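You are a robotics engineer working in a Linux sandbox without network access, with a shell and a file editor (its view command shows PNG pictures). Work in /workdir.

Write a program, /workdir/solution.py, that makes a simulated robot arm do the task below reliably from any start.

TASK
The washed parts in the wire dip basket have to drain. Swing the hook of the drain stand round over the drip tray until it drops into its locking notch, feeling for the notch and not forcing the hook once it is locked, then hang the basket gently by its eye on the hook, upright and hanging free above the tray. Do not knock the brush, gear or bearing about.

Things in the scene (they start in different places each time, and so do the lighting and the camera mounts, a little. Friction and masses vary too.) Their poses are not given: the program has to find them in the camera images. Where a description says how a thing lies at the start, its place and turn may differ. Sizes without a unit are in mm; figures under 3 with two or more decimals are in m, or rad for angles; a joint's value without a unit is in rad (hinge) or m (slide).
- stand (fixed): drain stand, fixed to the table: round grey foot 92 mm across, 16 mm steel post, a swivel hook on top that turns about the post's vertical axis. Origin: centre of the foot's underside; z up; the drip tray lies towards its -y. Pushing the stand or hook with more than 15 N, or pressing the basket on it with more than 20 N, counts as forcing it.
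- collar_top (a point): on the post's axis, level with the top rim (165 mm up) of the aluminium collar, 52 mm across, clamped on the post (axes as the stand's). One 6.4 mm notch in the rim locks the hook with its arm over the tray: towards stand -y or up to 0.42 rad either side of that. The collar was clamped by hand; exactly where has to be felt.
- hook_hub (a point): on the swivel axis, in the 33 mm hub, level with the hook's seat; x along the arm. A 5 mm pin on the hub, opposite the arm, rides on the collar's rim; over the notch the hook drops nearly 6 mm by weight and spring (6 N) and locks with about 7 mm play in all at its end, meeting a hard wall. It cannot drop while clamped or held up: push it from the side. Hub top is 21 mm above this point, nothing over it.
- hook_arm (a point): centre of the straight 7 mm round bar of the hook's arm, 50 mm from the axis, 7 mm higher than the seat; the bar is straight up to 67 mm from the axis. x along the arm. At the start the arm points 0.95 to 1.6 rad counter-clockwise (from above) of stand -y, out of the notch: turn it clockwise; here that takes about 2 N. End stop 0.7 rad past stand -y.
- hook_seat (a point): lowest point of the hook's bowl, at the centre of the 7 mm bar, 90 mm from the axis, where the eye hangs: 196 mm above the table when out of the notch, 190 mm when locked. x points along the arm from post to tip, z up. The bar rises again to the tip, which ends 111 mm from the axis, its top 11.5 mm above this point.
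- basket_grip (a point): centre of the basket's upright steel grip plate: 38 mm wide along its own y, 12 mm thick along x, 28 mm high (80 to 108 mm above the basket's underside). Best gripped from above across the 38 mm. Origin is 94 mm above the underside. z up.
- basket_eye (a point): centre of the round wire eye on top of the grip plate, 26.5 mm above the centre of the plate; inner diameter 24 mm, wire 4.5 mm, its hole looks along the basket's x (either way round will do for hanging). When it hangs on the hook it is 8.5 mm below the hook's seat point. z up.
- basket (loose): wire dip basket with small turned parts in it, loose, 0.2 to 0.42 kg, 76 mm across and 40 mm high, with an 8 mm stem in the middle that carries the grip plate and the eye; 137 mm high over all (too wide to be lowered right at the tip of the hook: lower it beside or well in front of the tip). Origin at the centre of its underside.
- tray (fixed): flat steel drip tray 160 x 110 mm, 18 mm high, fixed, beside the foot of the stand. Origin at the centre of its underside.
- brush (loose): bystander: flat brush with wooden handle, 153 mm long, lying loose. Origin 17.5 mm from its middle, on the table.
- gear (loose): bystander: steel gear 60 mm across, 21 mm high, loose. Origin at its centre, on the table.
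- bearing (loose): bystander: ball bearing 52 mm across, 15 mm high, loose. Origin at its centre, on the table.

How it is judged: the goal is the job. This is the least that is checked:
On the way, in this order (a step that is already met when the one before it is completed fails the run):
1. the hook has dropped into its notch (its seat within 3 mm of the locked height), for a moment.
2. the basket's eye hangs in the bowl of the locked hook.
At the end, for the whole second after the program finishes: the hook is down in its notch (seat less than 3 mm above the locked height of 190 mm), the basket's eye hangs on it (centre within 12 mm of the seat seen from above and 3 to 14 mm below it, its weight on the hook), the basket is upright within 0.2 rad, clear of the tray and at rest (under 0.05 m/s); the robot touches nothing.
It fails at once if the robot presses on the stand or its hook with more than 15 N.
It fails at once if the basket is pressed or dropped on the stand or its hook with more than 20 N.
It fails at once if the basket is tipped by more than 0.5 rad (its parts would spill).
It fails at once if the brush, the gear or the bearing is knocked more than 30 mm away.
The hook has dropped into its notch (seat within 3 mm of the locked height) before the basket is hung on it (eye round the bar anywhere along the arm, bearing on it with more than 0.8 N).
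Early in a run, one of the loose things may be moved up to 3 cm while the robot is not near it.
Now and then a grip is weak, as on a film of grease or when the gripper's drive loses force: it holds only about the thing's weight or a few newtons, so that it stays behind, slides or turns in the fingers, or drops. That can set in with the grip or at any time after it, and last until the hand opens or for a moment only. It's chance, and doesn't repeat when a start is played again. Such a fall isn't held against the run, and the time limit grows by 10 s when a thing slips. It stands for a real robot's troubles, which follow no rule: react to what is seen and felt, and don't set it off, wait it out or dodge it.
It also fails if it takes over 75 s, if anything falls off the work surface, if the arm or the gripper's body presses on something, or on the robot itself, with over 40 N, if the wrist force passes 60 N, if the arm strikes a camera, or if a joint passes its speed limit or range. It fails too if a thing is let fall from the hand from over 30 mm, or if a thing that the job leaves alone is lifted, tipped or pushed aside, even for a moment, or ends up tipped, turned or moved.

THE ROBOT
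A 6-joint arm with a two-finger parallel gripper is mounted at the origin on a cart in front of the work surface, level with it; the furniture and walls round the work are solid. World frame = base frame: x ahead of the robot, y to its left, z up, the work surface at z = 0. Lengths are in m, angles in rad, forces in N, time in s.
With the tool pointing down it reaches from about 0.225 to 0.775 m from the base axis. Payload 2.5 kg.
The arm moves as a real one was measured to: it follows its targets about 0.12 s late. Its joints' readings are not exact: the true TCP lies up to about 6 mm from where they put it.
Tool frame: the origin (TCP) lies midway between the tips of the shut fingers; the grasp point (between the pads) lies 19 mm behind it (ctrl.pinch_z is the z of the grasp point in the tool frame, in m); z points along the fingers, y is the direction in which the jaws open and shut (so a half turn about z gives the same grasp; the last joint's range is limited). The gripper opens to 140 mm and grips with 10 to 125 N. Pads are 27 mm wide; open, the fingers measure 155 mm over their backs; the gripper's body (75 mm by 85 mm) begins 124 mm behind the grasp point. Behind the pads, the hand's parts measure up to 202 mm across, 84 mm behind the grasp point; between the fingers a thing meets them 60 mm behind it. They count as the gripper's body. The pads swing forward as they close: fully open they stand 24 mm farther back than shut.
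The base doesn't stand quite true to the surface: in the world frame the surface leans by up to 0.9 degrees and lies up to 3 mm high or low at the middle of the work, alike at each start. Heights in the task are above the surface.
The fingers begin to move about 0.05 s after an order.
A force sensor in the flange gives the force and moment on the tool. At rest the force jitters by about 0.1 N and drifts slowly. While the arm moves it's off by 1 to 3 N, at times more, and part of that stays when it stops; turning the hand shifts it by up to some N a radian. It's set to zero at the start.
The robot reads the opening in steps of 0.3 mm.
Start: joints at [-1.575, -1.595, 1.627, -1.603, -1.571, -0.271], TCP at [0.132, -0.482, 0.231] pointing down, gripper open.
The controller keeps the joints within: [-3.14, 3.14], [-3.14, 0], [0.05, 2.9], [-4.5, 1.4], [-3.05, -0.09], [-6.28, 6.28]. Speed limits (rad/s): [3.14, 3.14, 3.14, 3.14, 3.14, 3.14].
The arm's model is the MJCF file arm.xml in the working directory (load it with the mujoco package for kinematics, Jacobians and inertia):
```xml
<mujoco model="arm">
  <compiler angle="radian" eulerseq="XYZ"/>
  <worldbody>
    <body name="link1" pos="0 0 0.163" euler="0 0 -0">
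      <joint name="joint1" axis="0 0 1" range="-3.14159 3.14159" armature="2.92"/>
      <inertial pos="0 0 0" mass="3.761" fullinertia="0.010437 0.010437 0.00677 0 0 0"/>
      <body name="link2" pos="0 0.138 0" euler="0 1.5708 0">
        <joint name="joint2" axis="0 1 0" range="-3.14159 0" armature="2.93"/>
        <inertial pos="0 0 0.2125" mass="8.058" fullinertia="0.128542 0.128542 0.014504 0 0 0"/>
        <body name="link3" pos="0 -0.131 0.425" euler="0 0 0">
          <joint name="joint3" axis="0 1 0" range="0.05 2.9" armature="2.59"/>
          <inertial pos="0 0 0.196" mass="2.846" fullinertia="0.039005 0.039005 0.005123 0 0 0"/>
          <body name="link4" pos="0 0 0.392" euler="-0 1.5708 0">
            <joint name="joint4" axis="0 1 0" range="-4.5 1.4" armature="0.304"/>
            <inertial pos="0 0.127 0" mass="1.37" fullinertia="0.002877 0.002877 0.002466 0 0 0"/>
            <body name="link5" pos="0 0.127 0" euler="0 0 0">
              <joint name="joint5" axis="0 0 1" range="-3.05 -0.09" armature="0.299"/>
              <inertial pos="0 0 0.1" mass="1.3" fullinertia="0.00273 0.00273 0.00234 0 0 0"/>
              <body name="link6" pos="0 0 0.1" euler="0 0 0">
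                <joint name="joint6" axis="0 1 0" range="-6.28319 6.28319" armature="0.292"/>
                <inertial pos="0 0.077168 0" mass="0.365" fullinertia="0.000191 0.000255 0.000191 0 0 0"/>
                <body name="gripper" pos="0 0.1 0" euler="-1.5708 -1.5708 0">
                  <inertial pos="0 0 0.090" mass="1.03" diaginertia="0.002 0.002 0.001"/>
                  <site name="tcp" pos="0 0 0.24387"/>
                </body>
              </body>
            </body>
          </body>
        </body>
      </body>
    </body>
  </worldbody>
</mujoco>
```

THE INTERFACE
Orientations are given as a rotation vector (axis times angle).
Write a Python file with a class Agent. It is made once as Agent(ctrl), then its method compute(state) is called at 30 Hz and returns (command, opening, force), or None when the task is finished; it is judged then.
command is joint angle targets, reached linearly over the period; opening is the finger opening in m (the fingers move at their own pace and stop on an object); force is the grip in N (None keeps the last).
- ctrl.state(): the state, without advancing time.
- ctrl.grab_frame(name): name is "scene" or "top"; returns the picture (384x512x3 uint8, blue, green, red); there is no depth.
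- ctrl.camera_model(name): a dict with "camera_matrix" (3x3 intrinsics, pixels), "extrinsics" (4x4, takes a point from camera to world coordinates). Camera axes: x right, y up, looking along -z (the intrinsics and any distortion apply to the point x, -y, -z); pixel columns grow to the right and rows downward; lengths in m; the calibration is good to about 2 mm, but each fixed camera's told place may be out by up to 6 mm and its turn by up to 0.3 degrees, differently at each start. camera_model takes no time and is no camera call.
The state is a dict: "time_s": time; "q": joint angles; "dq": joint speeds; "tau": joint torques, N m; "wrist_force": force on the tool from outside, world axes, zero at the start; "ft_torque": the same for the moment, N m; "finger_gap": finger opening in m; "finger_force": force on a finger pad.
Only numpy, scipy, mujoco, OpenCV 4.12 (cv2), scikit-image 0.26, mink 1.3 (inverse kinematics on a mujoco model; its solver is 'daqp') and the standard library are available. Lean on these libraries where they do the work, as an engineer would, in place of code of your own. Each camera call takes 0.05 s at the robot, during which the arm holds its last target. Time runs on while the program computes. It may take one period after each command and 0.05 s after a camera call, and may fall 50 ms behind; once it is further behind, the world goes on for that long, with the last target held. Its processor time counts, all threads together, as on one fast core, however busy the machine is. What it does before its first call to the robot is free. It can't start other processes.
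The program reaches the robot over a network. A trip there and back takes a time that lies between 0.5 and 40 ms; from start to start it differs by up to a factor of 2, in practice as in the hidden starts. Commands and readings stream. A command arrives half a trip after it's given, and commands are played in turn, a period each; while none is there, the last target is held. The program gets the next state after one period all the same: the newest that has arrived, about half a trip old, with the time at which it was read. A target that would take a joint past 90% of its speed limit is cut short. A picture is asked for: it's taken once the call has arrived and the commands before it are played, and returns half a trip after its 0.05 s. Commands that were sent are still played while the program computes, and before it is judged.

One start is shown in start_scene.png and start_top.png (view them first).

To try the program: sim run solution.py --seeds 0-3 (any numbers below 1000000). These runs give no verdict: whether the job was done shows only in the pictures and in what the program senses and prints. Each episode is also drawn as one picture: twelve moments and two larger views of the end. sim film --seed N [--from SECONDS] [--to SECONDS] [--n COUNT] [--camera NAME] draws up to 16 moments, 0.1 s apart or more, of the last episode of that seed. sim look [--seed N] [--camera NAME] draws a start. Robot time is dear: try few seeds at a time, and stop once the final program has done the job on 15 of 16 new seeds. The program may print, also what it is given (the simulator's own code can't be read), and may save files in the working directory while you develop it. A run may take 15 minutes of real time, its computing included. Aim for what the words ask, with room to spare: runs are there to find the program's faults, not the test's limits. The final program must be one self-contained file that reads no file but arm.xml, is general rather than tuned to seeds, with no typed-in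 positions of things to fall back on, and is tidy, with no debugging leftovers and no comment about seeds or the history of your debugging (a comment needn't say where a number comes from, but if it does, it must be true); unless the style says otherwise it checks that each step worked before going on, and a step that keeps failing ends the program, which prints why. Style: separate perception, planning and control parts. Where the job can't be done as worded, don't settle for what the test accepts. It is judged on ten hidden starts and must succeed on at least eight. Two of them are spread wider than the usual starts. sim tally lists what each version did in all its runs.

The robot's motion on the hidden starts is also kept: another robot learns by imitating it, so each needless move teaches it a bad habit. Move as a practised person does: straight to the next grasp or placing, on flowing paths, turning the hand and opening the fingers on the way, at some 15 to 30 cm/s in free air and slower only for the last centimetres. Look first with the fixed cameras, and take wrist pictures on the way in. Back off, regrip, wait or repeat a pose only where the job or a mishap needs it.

View /workdir/start_scene.png

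View /workdir/start_top.png

```bash
cd /workdir; ls -la; sim --help; sim run --help; sim look --help; sim film --help; nproc
```

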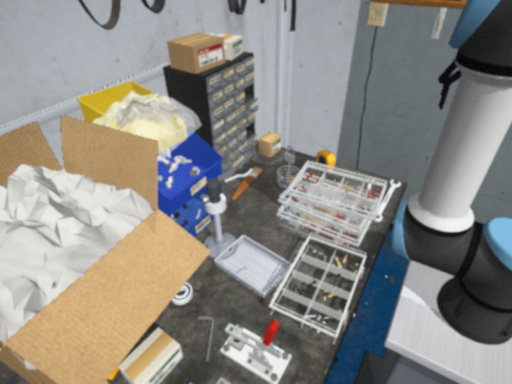

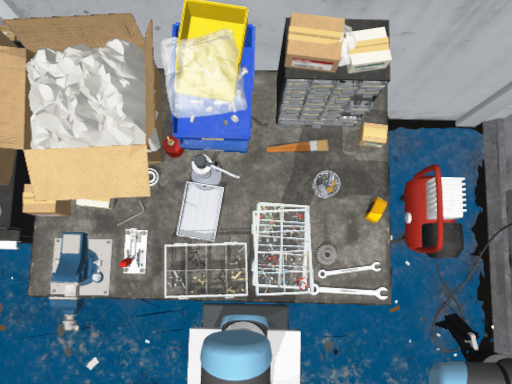

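```text
total 620
drwxr-xr-x  3 agent agent   4096 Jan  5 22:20 .
drwxr-xr-x 23 root  root    4096 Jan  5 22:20 ..
-rw-r--r--  1 agent agent   1910 Jan  1  1970 arm.xml
drwxr-xr-x  2 agent agent   4096 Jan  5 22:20 pics
-rw-r--r--  1 agent agent 321475 Jan  1  1970 start_scene.png
-rw-r--r--  1 agent agent 292264 Jan  1  1970 start_top.png
usage: sim [-h] {run,look,film,tally} ...

positional arguments:
  {run,look,film,tally}

options:
  -h, --help            show this help message and exit
usage: sim run [-h] [--seeds SEEDS] [--film] program

positional arguments:
  program

options:
  -h, --help     show this help message and exit
  --seeds SEEDS
  --film
usage: sim look [-h] [--seed SEED] [--camera CAMERA]

options:
  -h, --help       show this help message and exit
  --seed SEED
  --camera CAMERA
usage: sim film [-h] [--seed SEED] [--from START] [--to STOP] [--n N]
                [--camera CAMERA]

options:
  -h, --help       show this help message and exit
  --seed SEED
  --from START
  --to STOP
  --n N
  --camera CAMERA
4
```

```bash
cd /workdir; mkdir -p cap; cat > cap.py <<'E'
import numpy as np, pickle, time, os
class Agent:
    def __init__(s, ctrl):
        d={}
        for n in ("scene","top"):
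            d[n]=[ctrl.grab_frame(n) for _ in range(3)]
            d[n+"_m"]=ctrl.camera_model(n)
        d['st']=ctrl.state()
        f="/workdir/cap/%d.pkl"%(int(abs(d['top_m']['extrinsics'][0][3])*1e9)%1000000)
        pickle.dump(d,open(f,"wb"))
        print(f, d['st'], d['top_m'], d['scene_m'], ctrl.pinch_z, [a for a in dir(ctrl) if a[0]!='_'])
    def compute(s, st): return None
E
time sim run cap.py --seeds 0-1; sim look --seed 1; ls pics cap
```

```text
seed 0: ran (1.84 s)
  peaks (forces smoothed over 0.04 s; joint_speed as a share of its limit): {'wrist_N': 0.04, 'joint_speed': 0.0}
  printed:
    /workdir/cap/190126.pkl {'time_s': 0.525, 'q': array([-1.5753  , -1.5945  ,  1.6272  , -1.6035  , -1.5708  , -0.271296]), 'dq': array([ 0.0005986 ,  0.00176952,  0.00244549, -0.00083577, -0.00154232,
            0.00146917]), 'tau': array([-4.06765375e-01, -2.24374188e+01, -2.37237871e+01, -2.65513879e+00,
           -2.93662085e-02,  3.73544665e-03]), 'wrist_force': array([-0.02908363, -0.00962382, -0.13738201]), 'ft_torque': array([-0.01219229, -0.00345332, -0.00142187]), 'finger_force': 0.0, 'finger_gap': 0.13992} {'camera_matrix': array([[485.7595048 ,   0.        , 247.14246555],
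           [  0.        , 485.7595048 , 191.74610904],
           [  0.        ,   0.        ,   1.        ]]), 'extrinsics': array([[ 0.00262215,  0.98306343, -0.18324685,  0.30719013],
           [-0.99998104,  0.00155659, -0.00595848,  0.01031492],
           [-0.00557233,  0.183259  ,  0.98304887,  1.43355378],
           [ 0.        ,  0.        ,  0.        ,  1.        ]])} {'camera_matrix': array([[330.85405731,   0.        , 259.02789112],
           [  0.        , 330.85405731, 192.08989767],
           [  0.        ,   0.        ,   1.        ]]), 'extrinsics': array([[-0.88860791,  0.24674633, -0.38664226,  0.18447933],
           [-0.45733795, -0.54079337,  0.70596355,  0.59186635],
           [-0.03489966,  0.80415097,  0.59339972,  0.6454614 ],
           [ 0.        ,  0.        ,  0.        ,  1.        ]])} -0.0188 ['Unreachable', 'camera_model', 'grab_frame', 'pinch_z', 'state']
seed 1: ran (1.79 s)
  peaks (forces smoothed over 0.04 s; joint_speed as a share of its limit): {'wrist_N': 0.04, 'joint_speed': 0.0}
  printed:
    /workdir/cap/21639.pkl {'time_s': 0.475, 'q': array([-1.5753  , -1.5945  ,  1.6272  , -1.6035  , -1.5708  , -0.271296]), 'dq': array([ 0.00180424, -0.00146638, -0.00045907, -0.00447158,  0.00355378,
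           -0.00387829]), 'tau': array([-4.05054214e-01, -2.24458584e+01, -2.37230569e+01, -2.65293961e+00,
           -2.99722327e-02,  1.61388836e-03]), 'wrist_force': array([-0.00696454, -0.03534294, -0.06558776]), 'ft_torque': array([ 0.00427727,  0.00184334, -0.00745486]), 'finger_force': 0.0, 'finger_gap': 0.13992} {'camera_matrix': array([[485.7595048 ,   0.        , 247.14246555],
           [  0.        , 485.7595048 , 191.74610904],
           [  0.        ,   0.        ,   1.        ]]), 'extrinsics': array([[-1.91126061e-02,  9.87086027e-01, -1.59046796e-01,
             3.07021639e-01],
           [-9.99808372e-01, -1.95427283e-02, -1.14061068e-03,
            -3.40091756e-04],
           [-4.23408919e-03,  1.58994518e-01,  9.87270386e-01,
             1.42898374e+00],
           [ 0.00000000e+00,  0.00000000e+00,  0.00000000e+00,
             1.00000000e+00]])} {'camera_matrix': array([[330.85405731,   0.        , 259.02789112],
           [  0.        , 330.85405731, 192.08989767],
           [  0.        ,   0.        ,   1.        ]]), 'extrinsics': array([[-0.86216386,  0.28980064, -0.41555875,  0.20061575],
           [-0.50627748, -0.52340262,  0.68537057,  0.61022886],
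           [-0.01888371,  0.80128977,  0.59797836,  0.64847225],
           [ 0.        ,  0.        ,  0.        ,  1.        ]])} -0.0188 ['Unreachable', 'camera_model', 'grab_frame', 'pinch_z', 'state']
2 run
picture: /workdir/pics/look_1.png
cap:
190126.pkl
21639.pkl

pics:
look_1.png

real	0m19.842s
user	0m0.045s
sys	0m0.015s
```

View /workdir/pics/look_1.png

```bash
cd /workdir; mv cap/190126.pkl cap/s0.pkl; mv cap/21639.pkl cap/s1.pkl; sed -i 's/print(f,.*/print(f)/' cap.py; sim run cap.py --seeds 2-15 > log.txt; python3 - <<'E'
import re,os
t=open('log.txt').read()
for s,f in re.findall(r'seed (\d+):.*?(/workdir/cap/\d+.pkl)',t,re.S): os.rename(f,'cap/s%s.pkl'%s)
E
ls cap; sim look --seed 1 --camera xx
```

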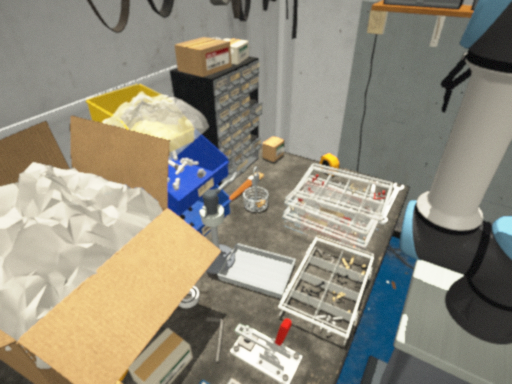

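```text
s0.pkl
s1.pkl
s10.pkl
s11.pkl
s12.pkl
s13.pkl
s14.pkl
s15.pkl
s2.pkl
s3.pkl
s4.pkl
s5.pkl
s6.pkl
s7.pkl
s8.pkl
s9.pkl
refused: cameras: scene, top
```

```bash
cd /workdir; cat > v.py <<'E'
import pickle,cv2,numpy as np
D=[pickle.load(open(f'cap/s{i}.pkl','rb')) for i in range(16)]
def mont(ims,c):
    while len(ims)%c: ims.append(ims[0]*0)
    return np.vstack([np.hstack(ims[i:i+c]) for i in range(0,len(ims),c)])
if __name__=='__main__':
  for n,(x0,x1,y0,y1) in dict(top=(130,400,100,290),scene=(140,370,120,320)).items():
    for h in range(2):
        ims=[cv2.resize(np.mean(d[n],0).astype(np.uint8)[y0:y1,x0:x1],None,fx=2.4,fy=2.4,interpolation=cv2.INTER_CUBIC) for d in D[h*8:h*8+8]]
        cv2.imwrite(f'pics/m_{n}{h}.png',mont(ims,3))
  d=D[0]; print(np.std(d['top'][0].astype(float)-d['top'][1])/1.41)
E
python3 v.py
```

View /workdir/pics/m_top0.png

View /workdir/pics/m_scene0.png

View /workdir/pics/m_top1.png

View /workdir/pics/m_scene1.png

```text
0.5087192901145536
```

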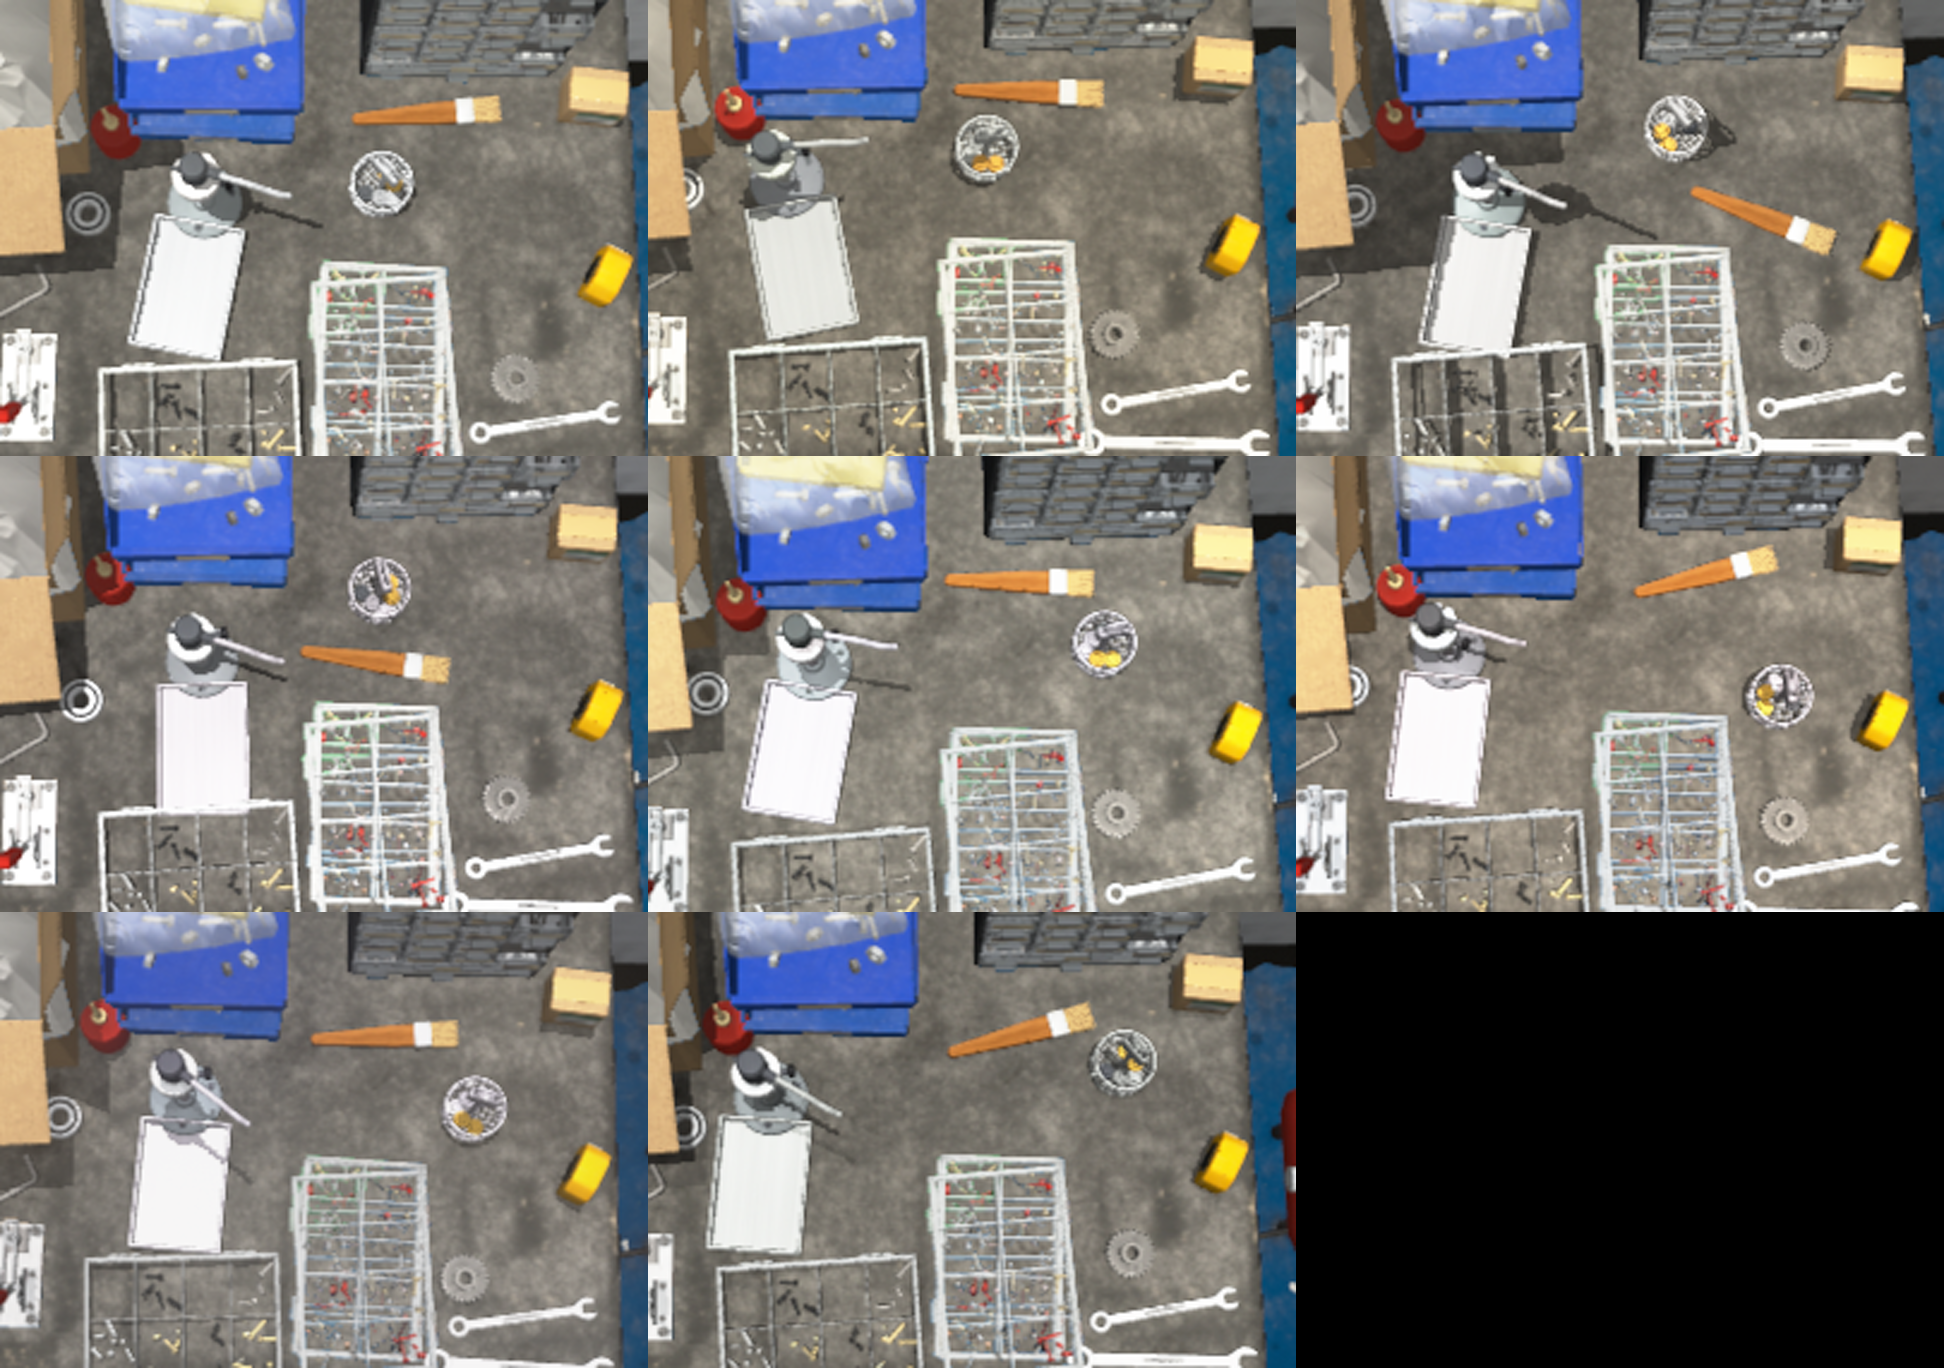

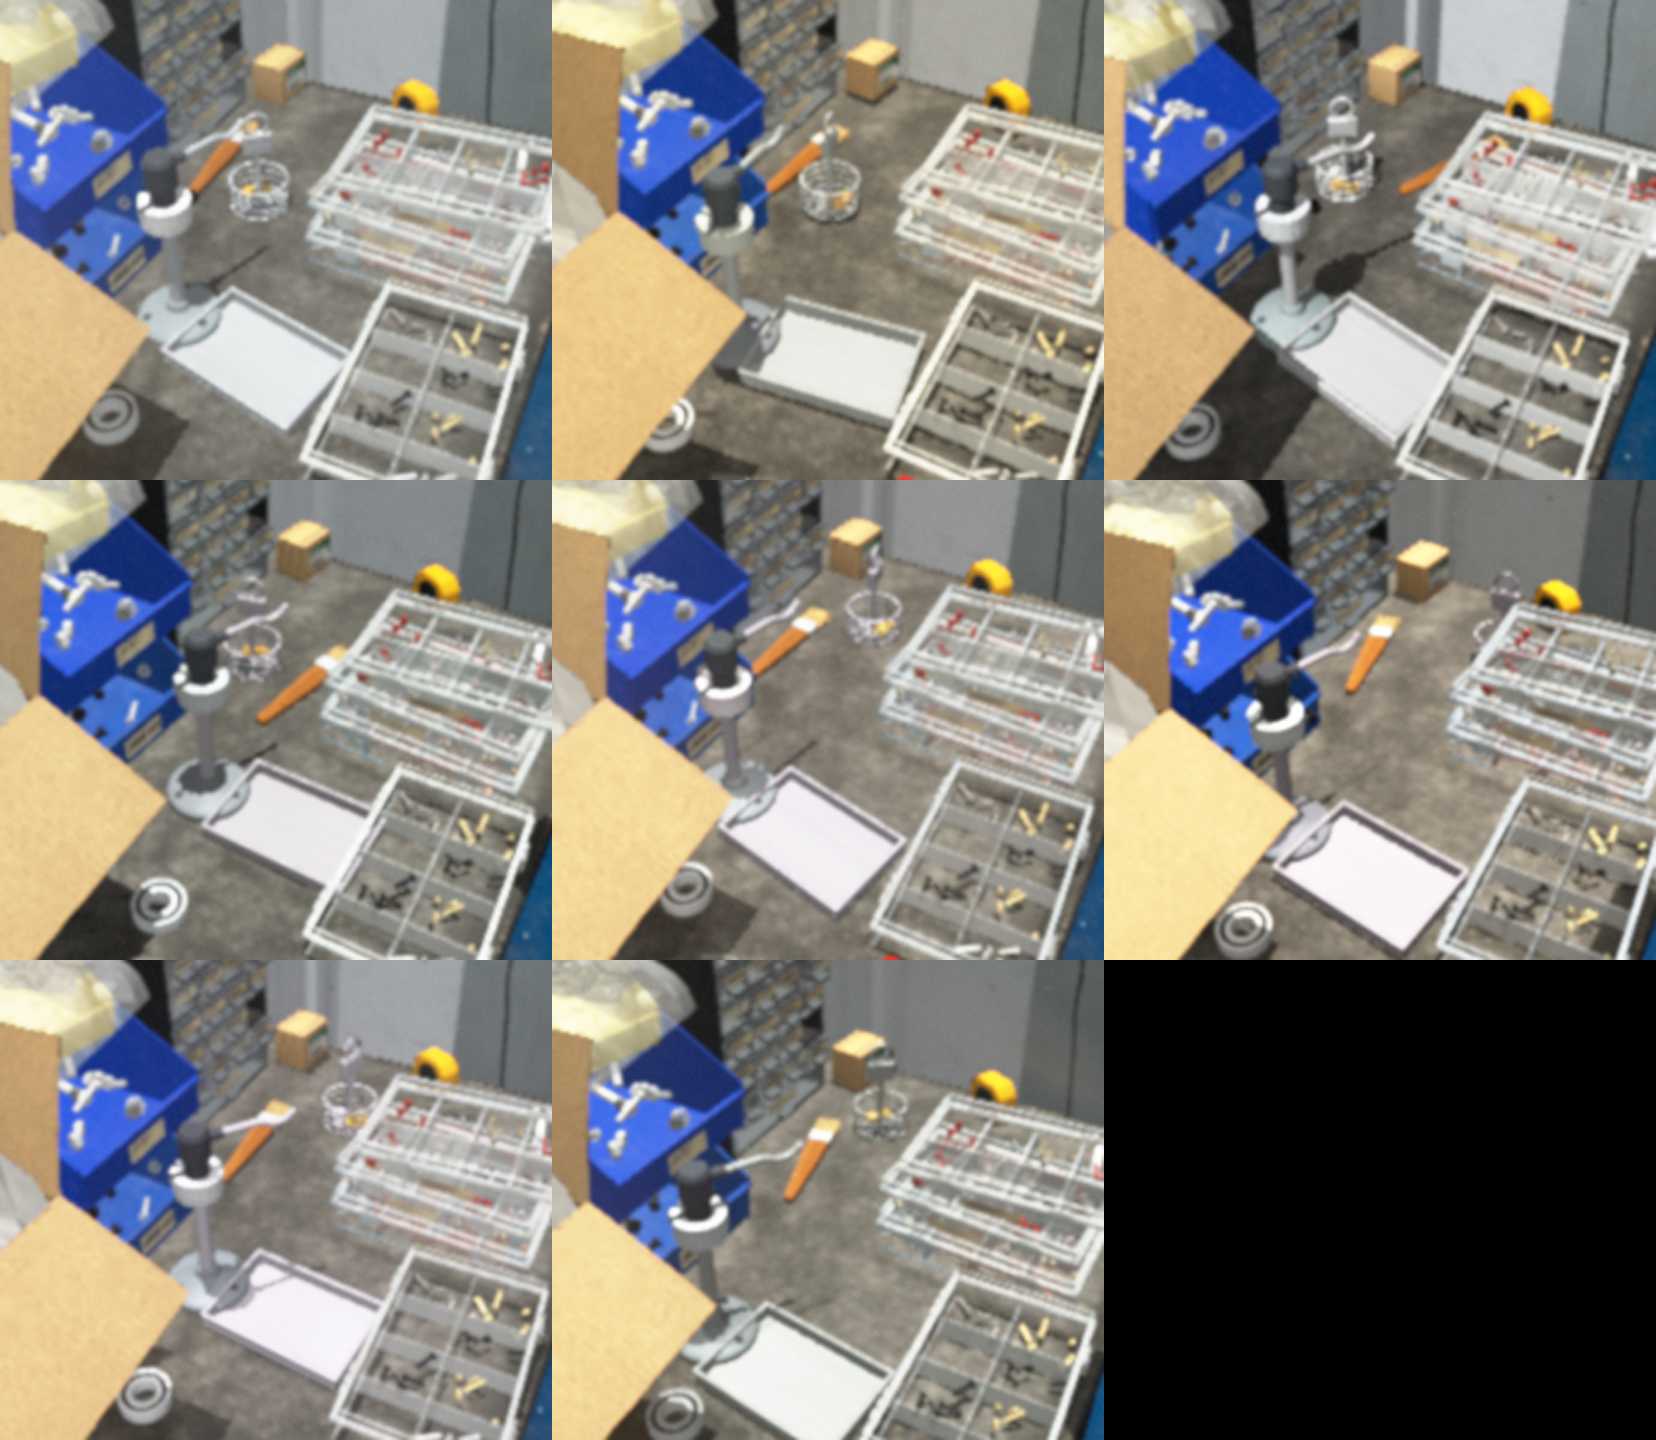

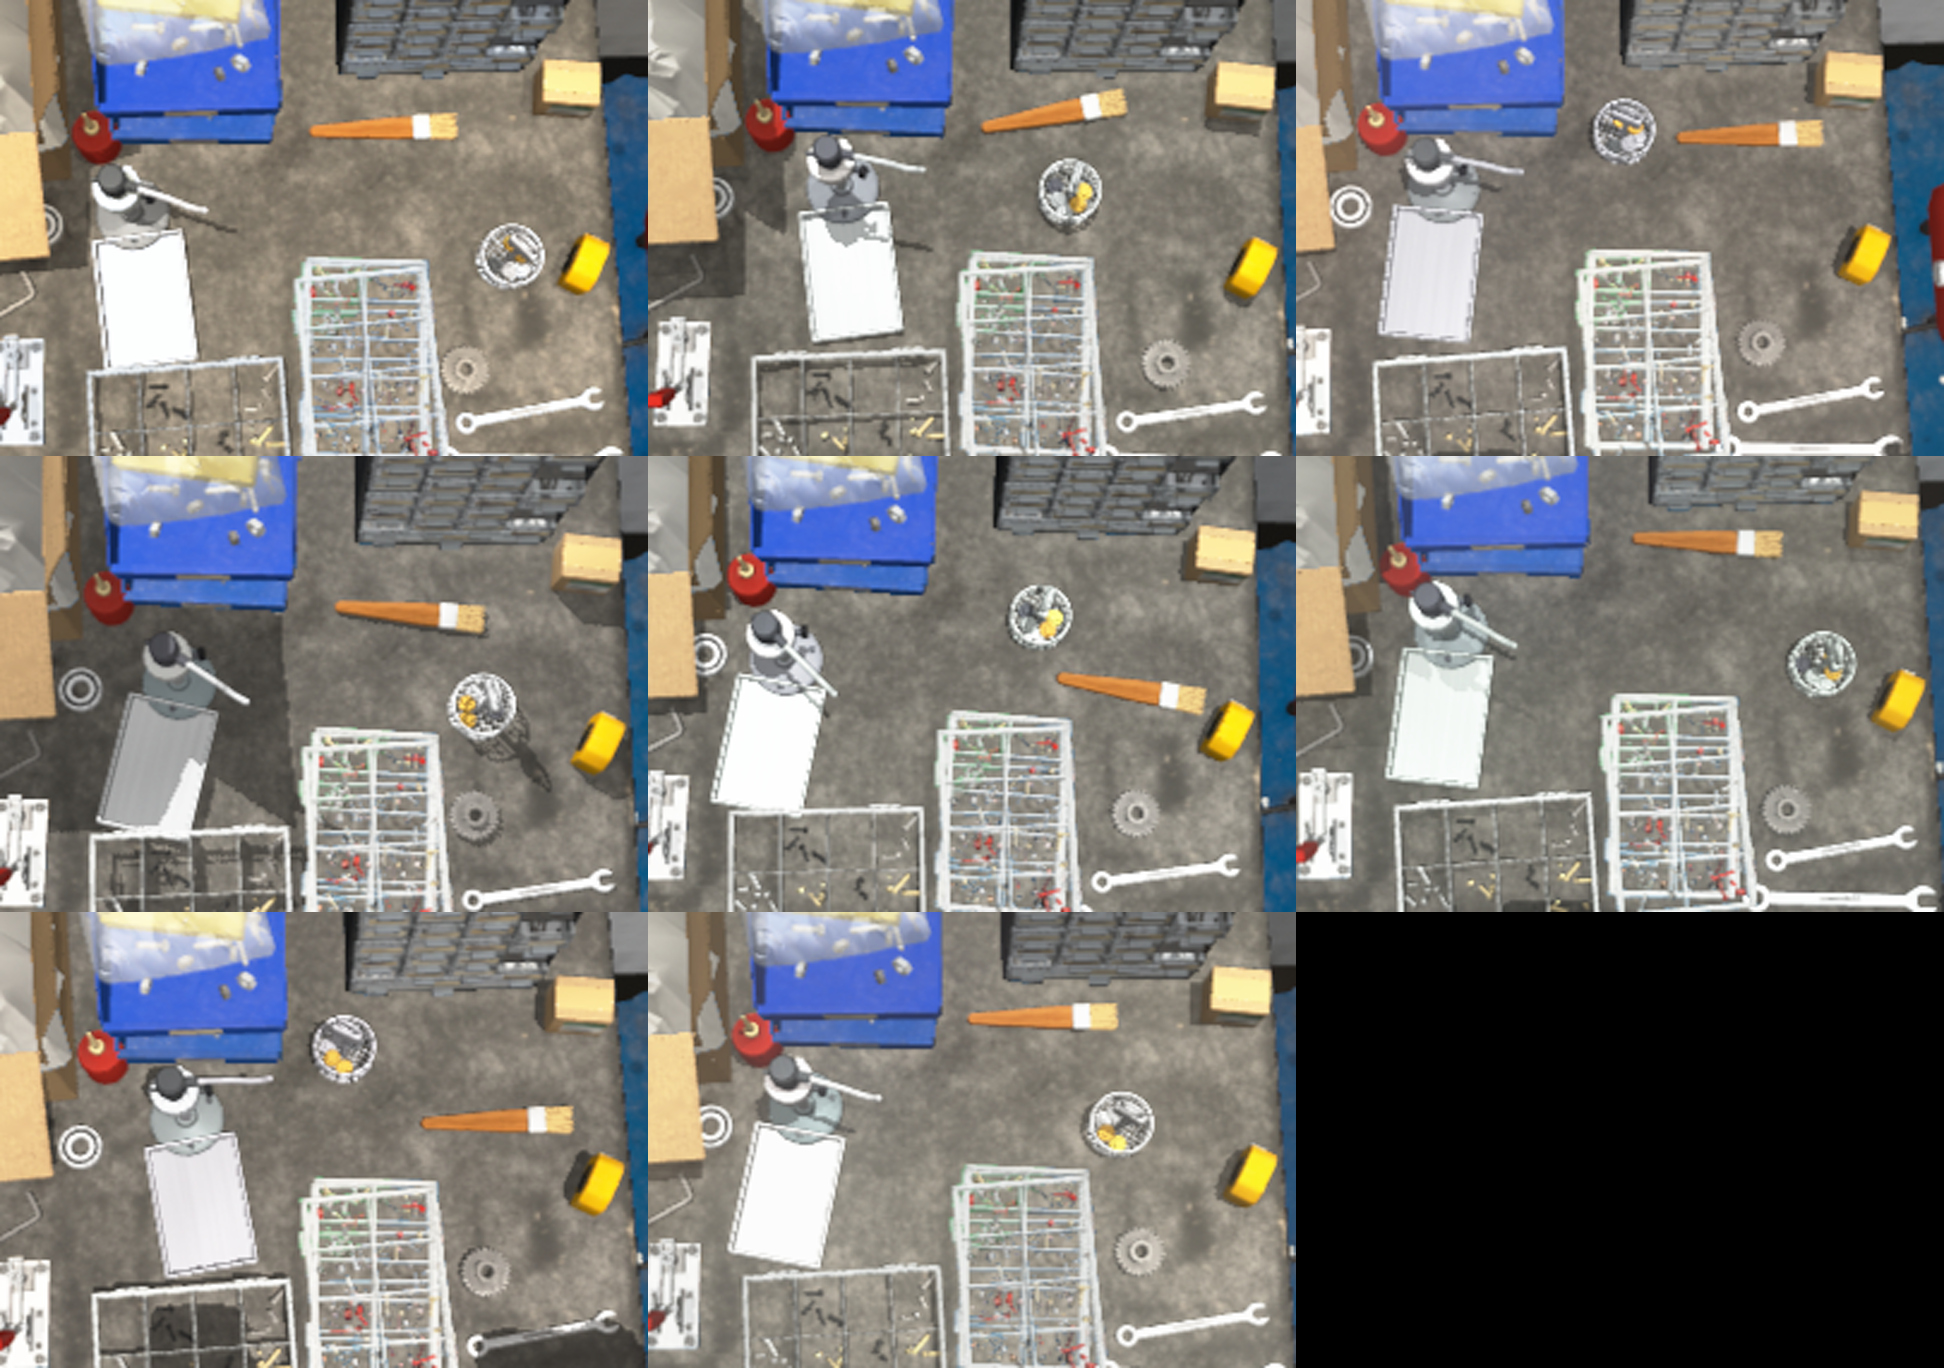

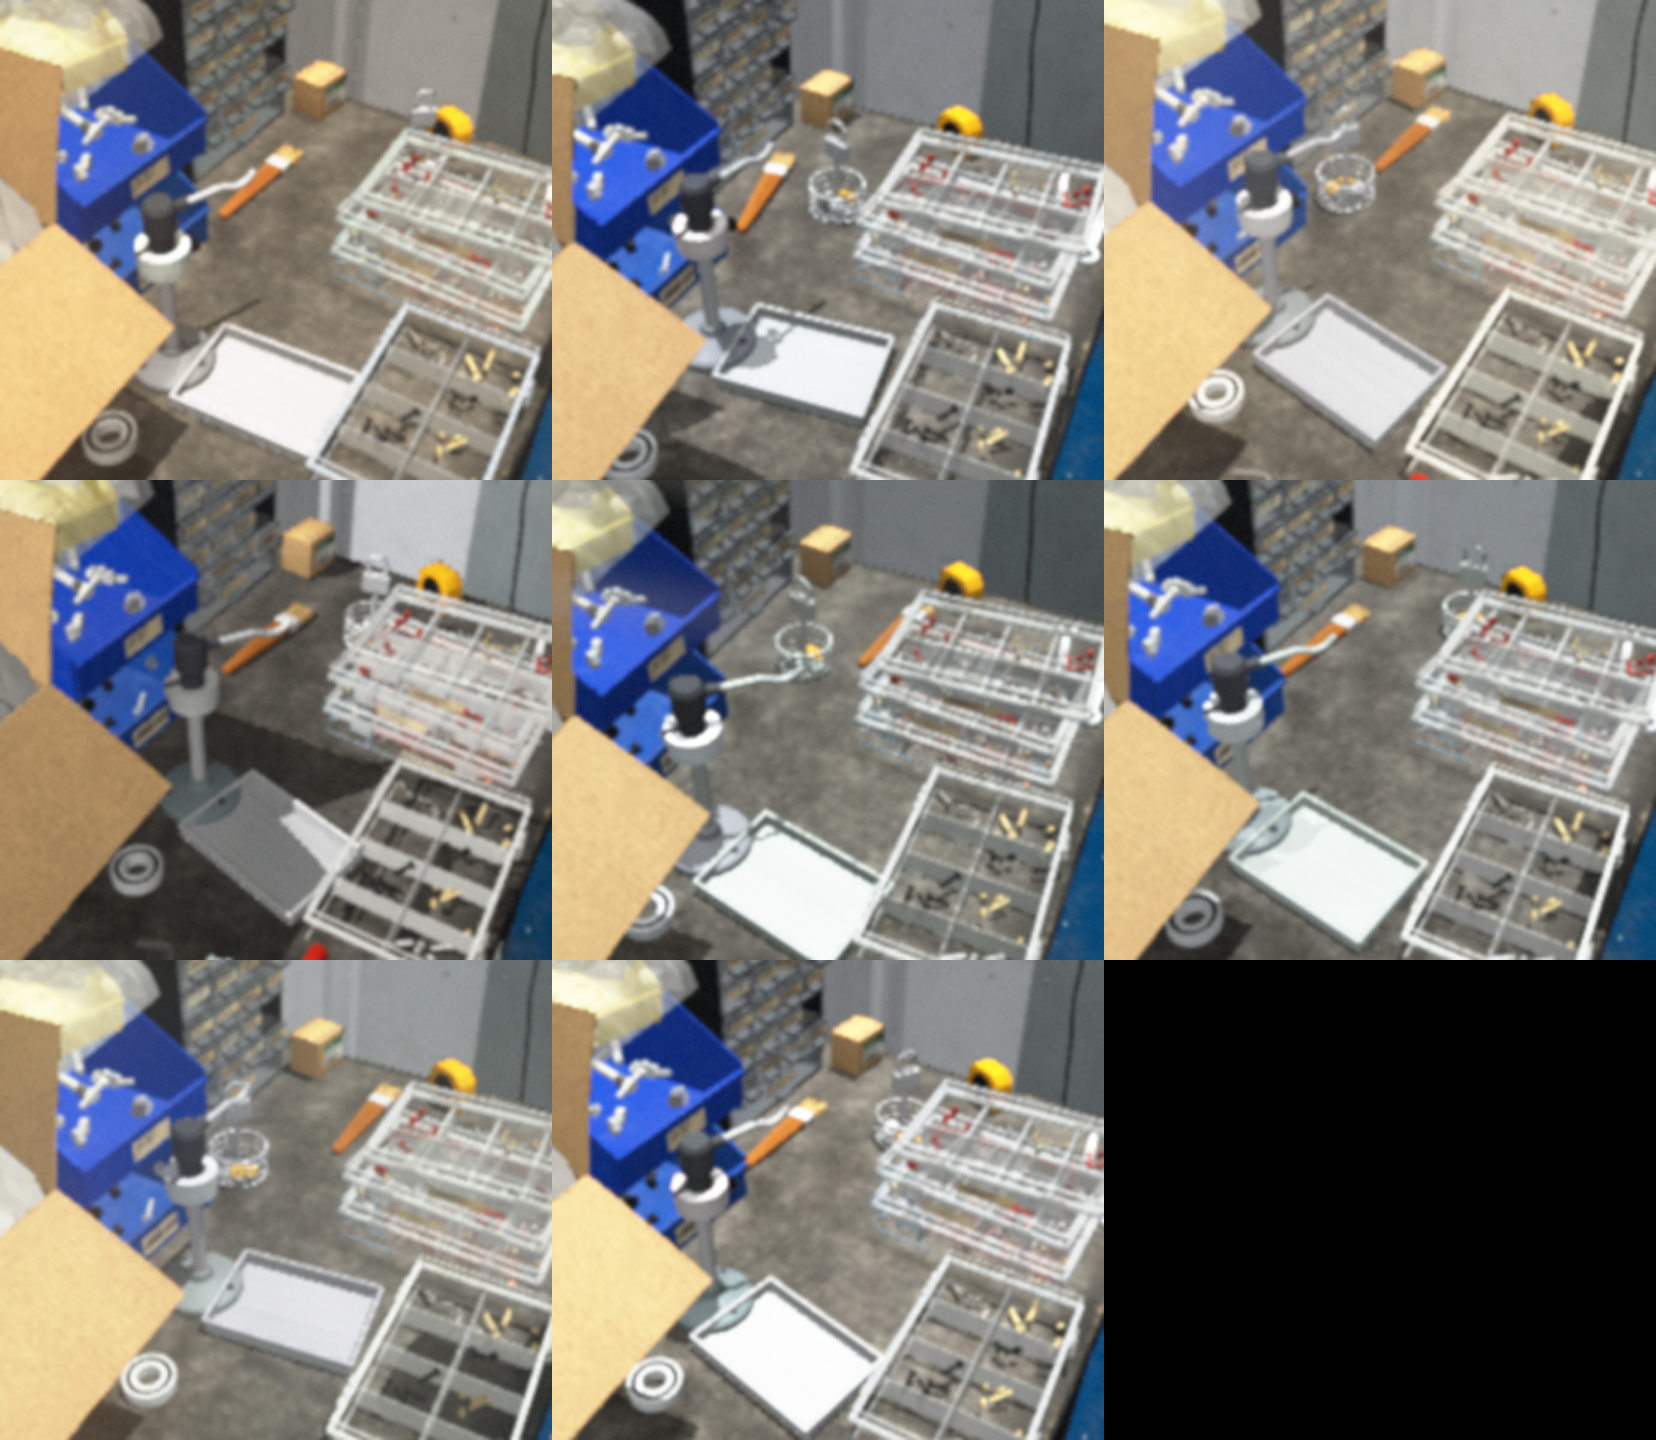

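```bash
cd /workdir; cat > g.py <<'E'
from v import *
def proj(m,P):
    E=m['extrinsics'];K=m['camera_matrix']
    c=(np.asarray(P)-E[:3,3])@E[:3,:3]*[1,-1,-1]
    return c[...,:2]/c[...,2:]*K[0,0]+K[:2,2]
def back(m,uv,z):
    E=m['extrinsics'];K=m['camera_matrix']
    d=E[:3,:3]@np.array([(uv[0]-K[0,2])/K[0,0],-(uv[1]-K[1,2])/K[1,1],-1])
    return E[:3,3]+d*(z-E[2,3])/d[2]
B=[(381,184),(987,148),(1676,128),(379,589),(1104,643),(1779,695),(475,1108),(1123,1061),(511,256),(1070,191),(1624,130),(482,706),(1040,616),(1821,663),(343,1047),(1120,1124)]
B=[((u%648)/2.4+130-.3,(v%456)/2.4+100-.3) for u,v in B]
BP=[back(d['top_m'],b,.04) for d,b in zip(D,B)]
def crop(im,c,r,s,interp=cv2.INTER_CUBIC):
    x,y=np.round(c).astype(int)
    return cv2.resize(im[y-r:y+r,x-r:x+r],None,fx=s,fy=s,interpolation=interp)
if __name__=='__main__':
  print(np.round(BP,3))
  for n in('top','scene'):
    r=20 if n=='top' else 27
    cv2.imwrite(f'pics/b_{n}.png',mont([crop(np.mean(d[n],0).astype(np.uint8),proj(d[n+'_m'],[*p[:2],.07]),r,10 if n=='top' else 7,cv2.INTER_LANCZOS4) for d,p in zip(D,BP)],4))
E
python3 g.py; python3 -c "
import os
for g in ['osmesa','egl']:
    os.system(f'''MUJOCO_GL={g} python3 -c \"import mujoco;m=mujoco.MjModel.from_xml_path('arm.xml');r=mujoco.Renderer(m);print('ok')\" 2>&1 | tail -1''')"; pip list 2>/dev/null
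```

View /workdir/pics/b_top.png

View /workdir/pics/b_scene.png

```text
[[ 0.613 -0.102  0.04 ]
 [ 0.619 -0.07   0.04 ]
 [ 0.665 -0.119  0.04 ]
 [ 0.655 -0.116  0.04 ]
 [ 0.605 -0.217  0.04 ]
 [ 0.53  -0.244  0.04 ]
 [ 0.58  -0.241  0.04 ]
 [ 0.629 -0.256  0.04 ]
 [ 0.509 -0.285  0.04 ]
 [ 0.599 -0.15   0.04 ]
 [ 0.664 -0.076  0.04 ]
 [ 0.534 -0.233  0.04 ]
 [ 0.637 -0.135  0.04 ]
 [ 0.55  -0.279  0.04 ]
 [ 0.676 -0.065  0.04 ]
 [ 0.562 -0.214  0.04 ]]
AttributeError: 'NoneType' object has no attribute 'glGetError'
AttributeError: 'NoneType' object has no attribute 'eglQueryString'
```

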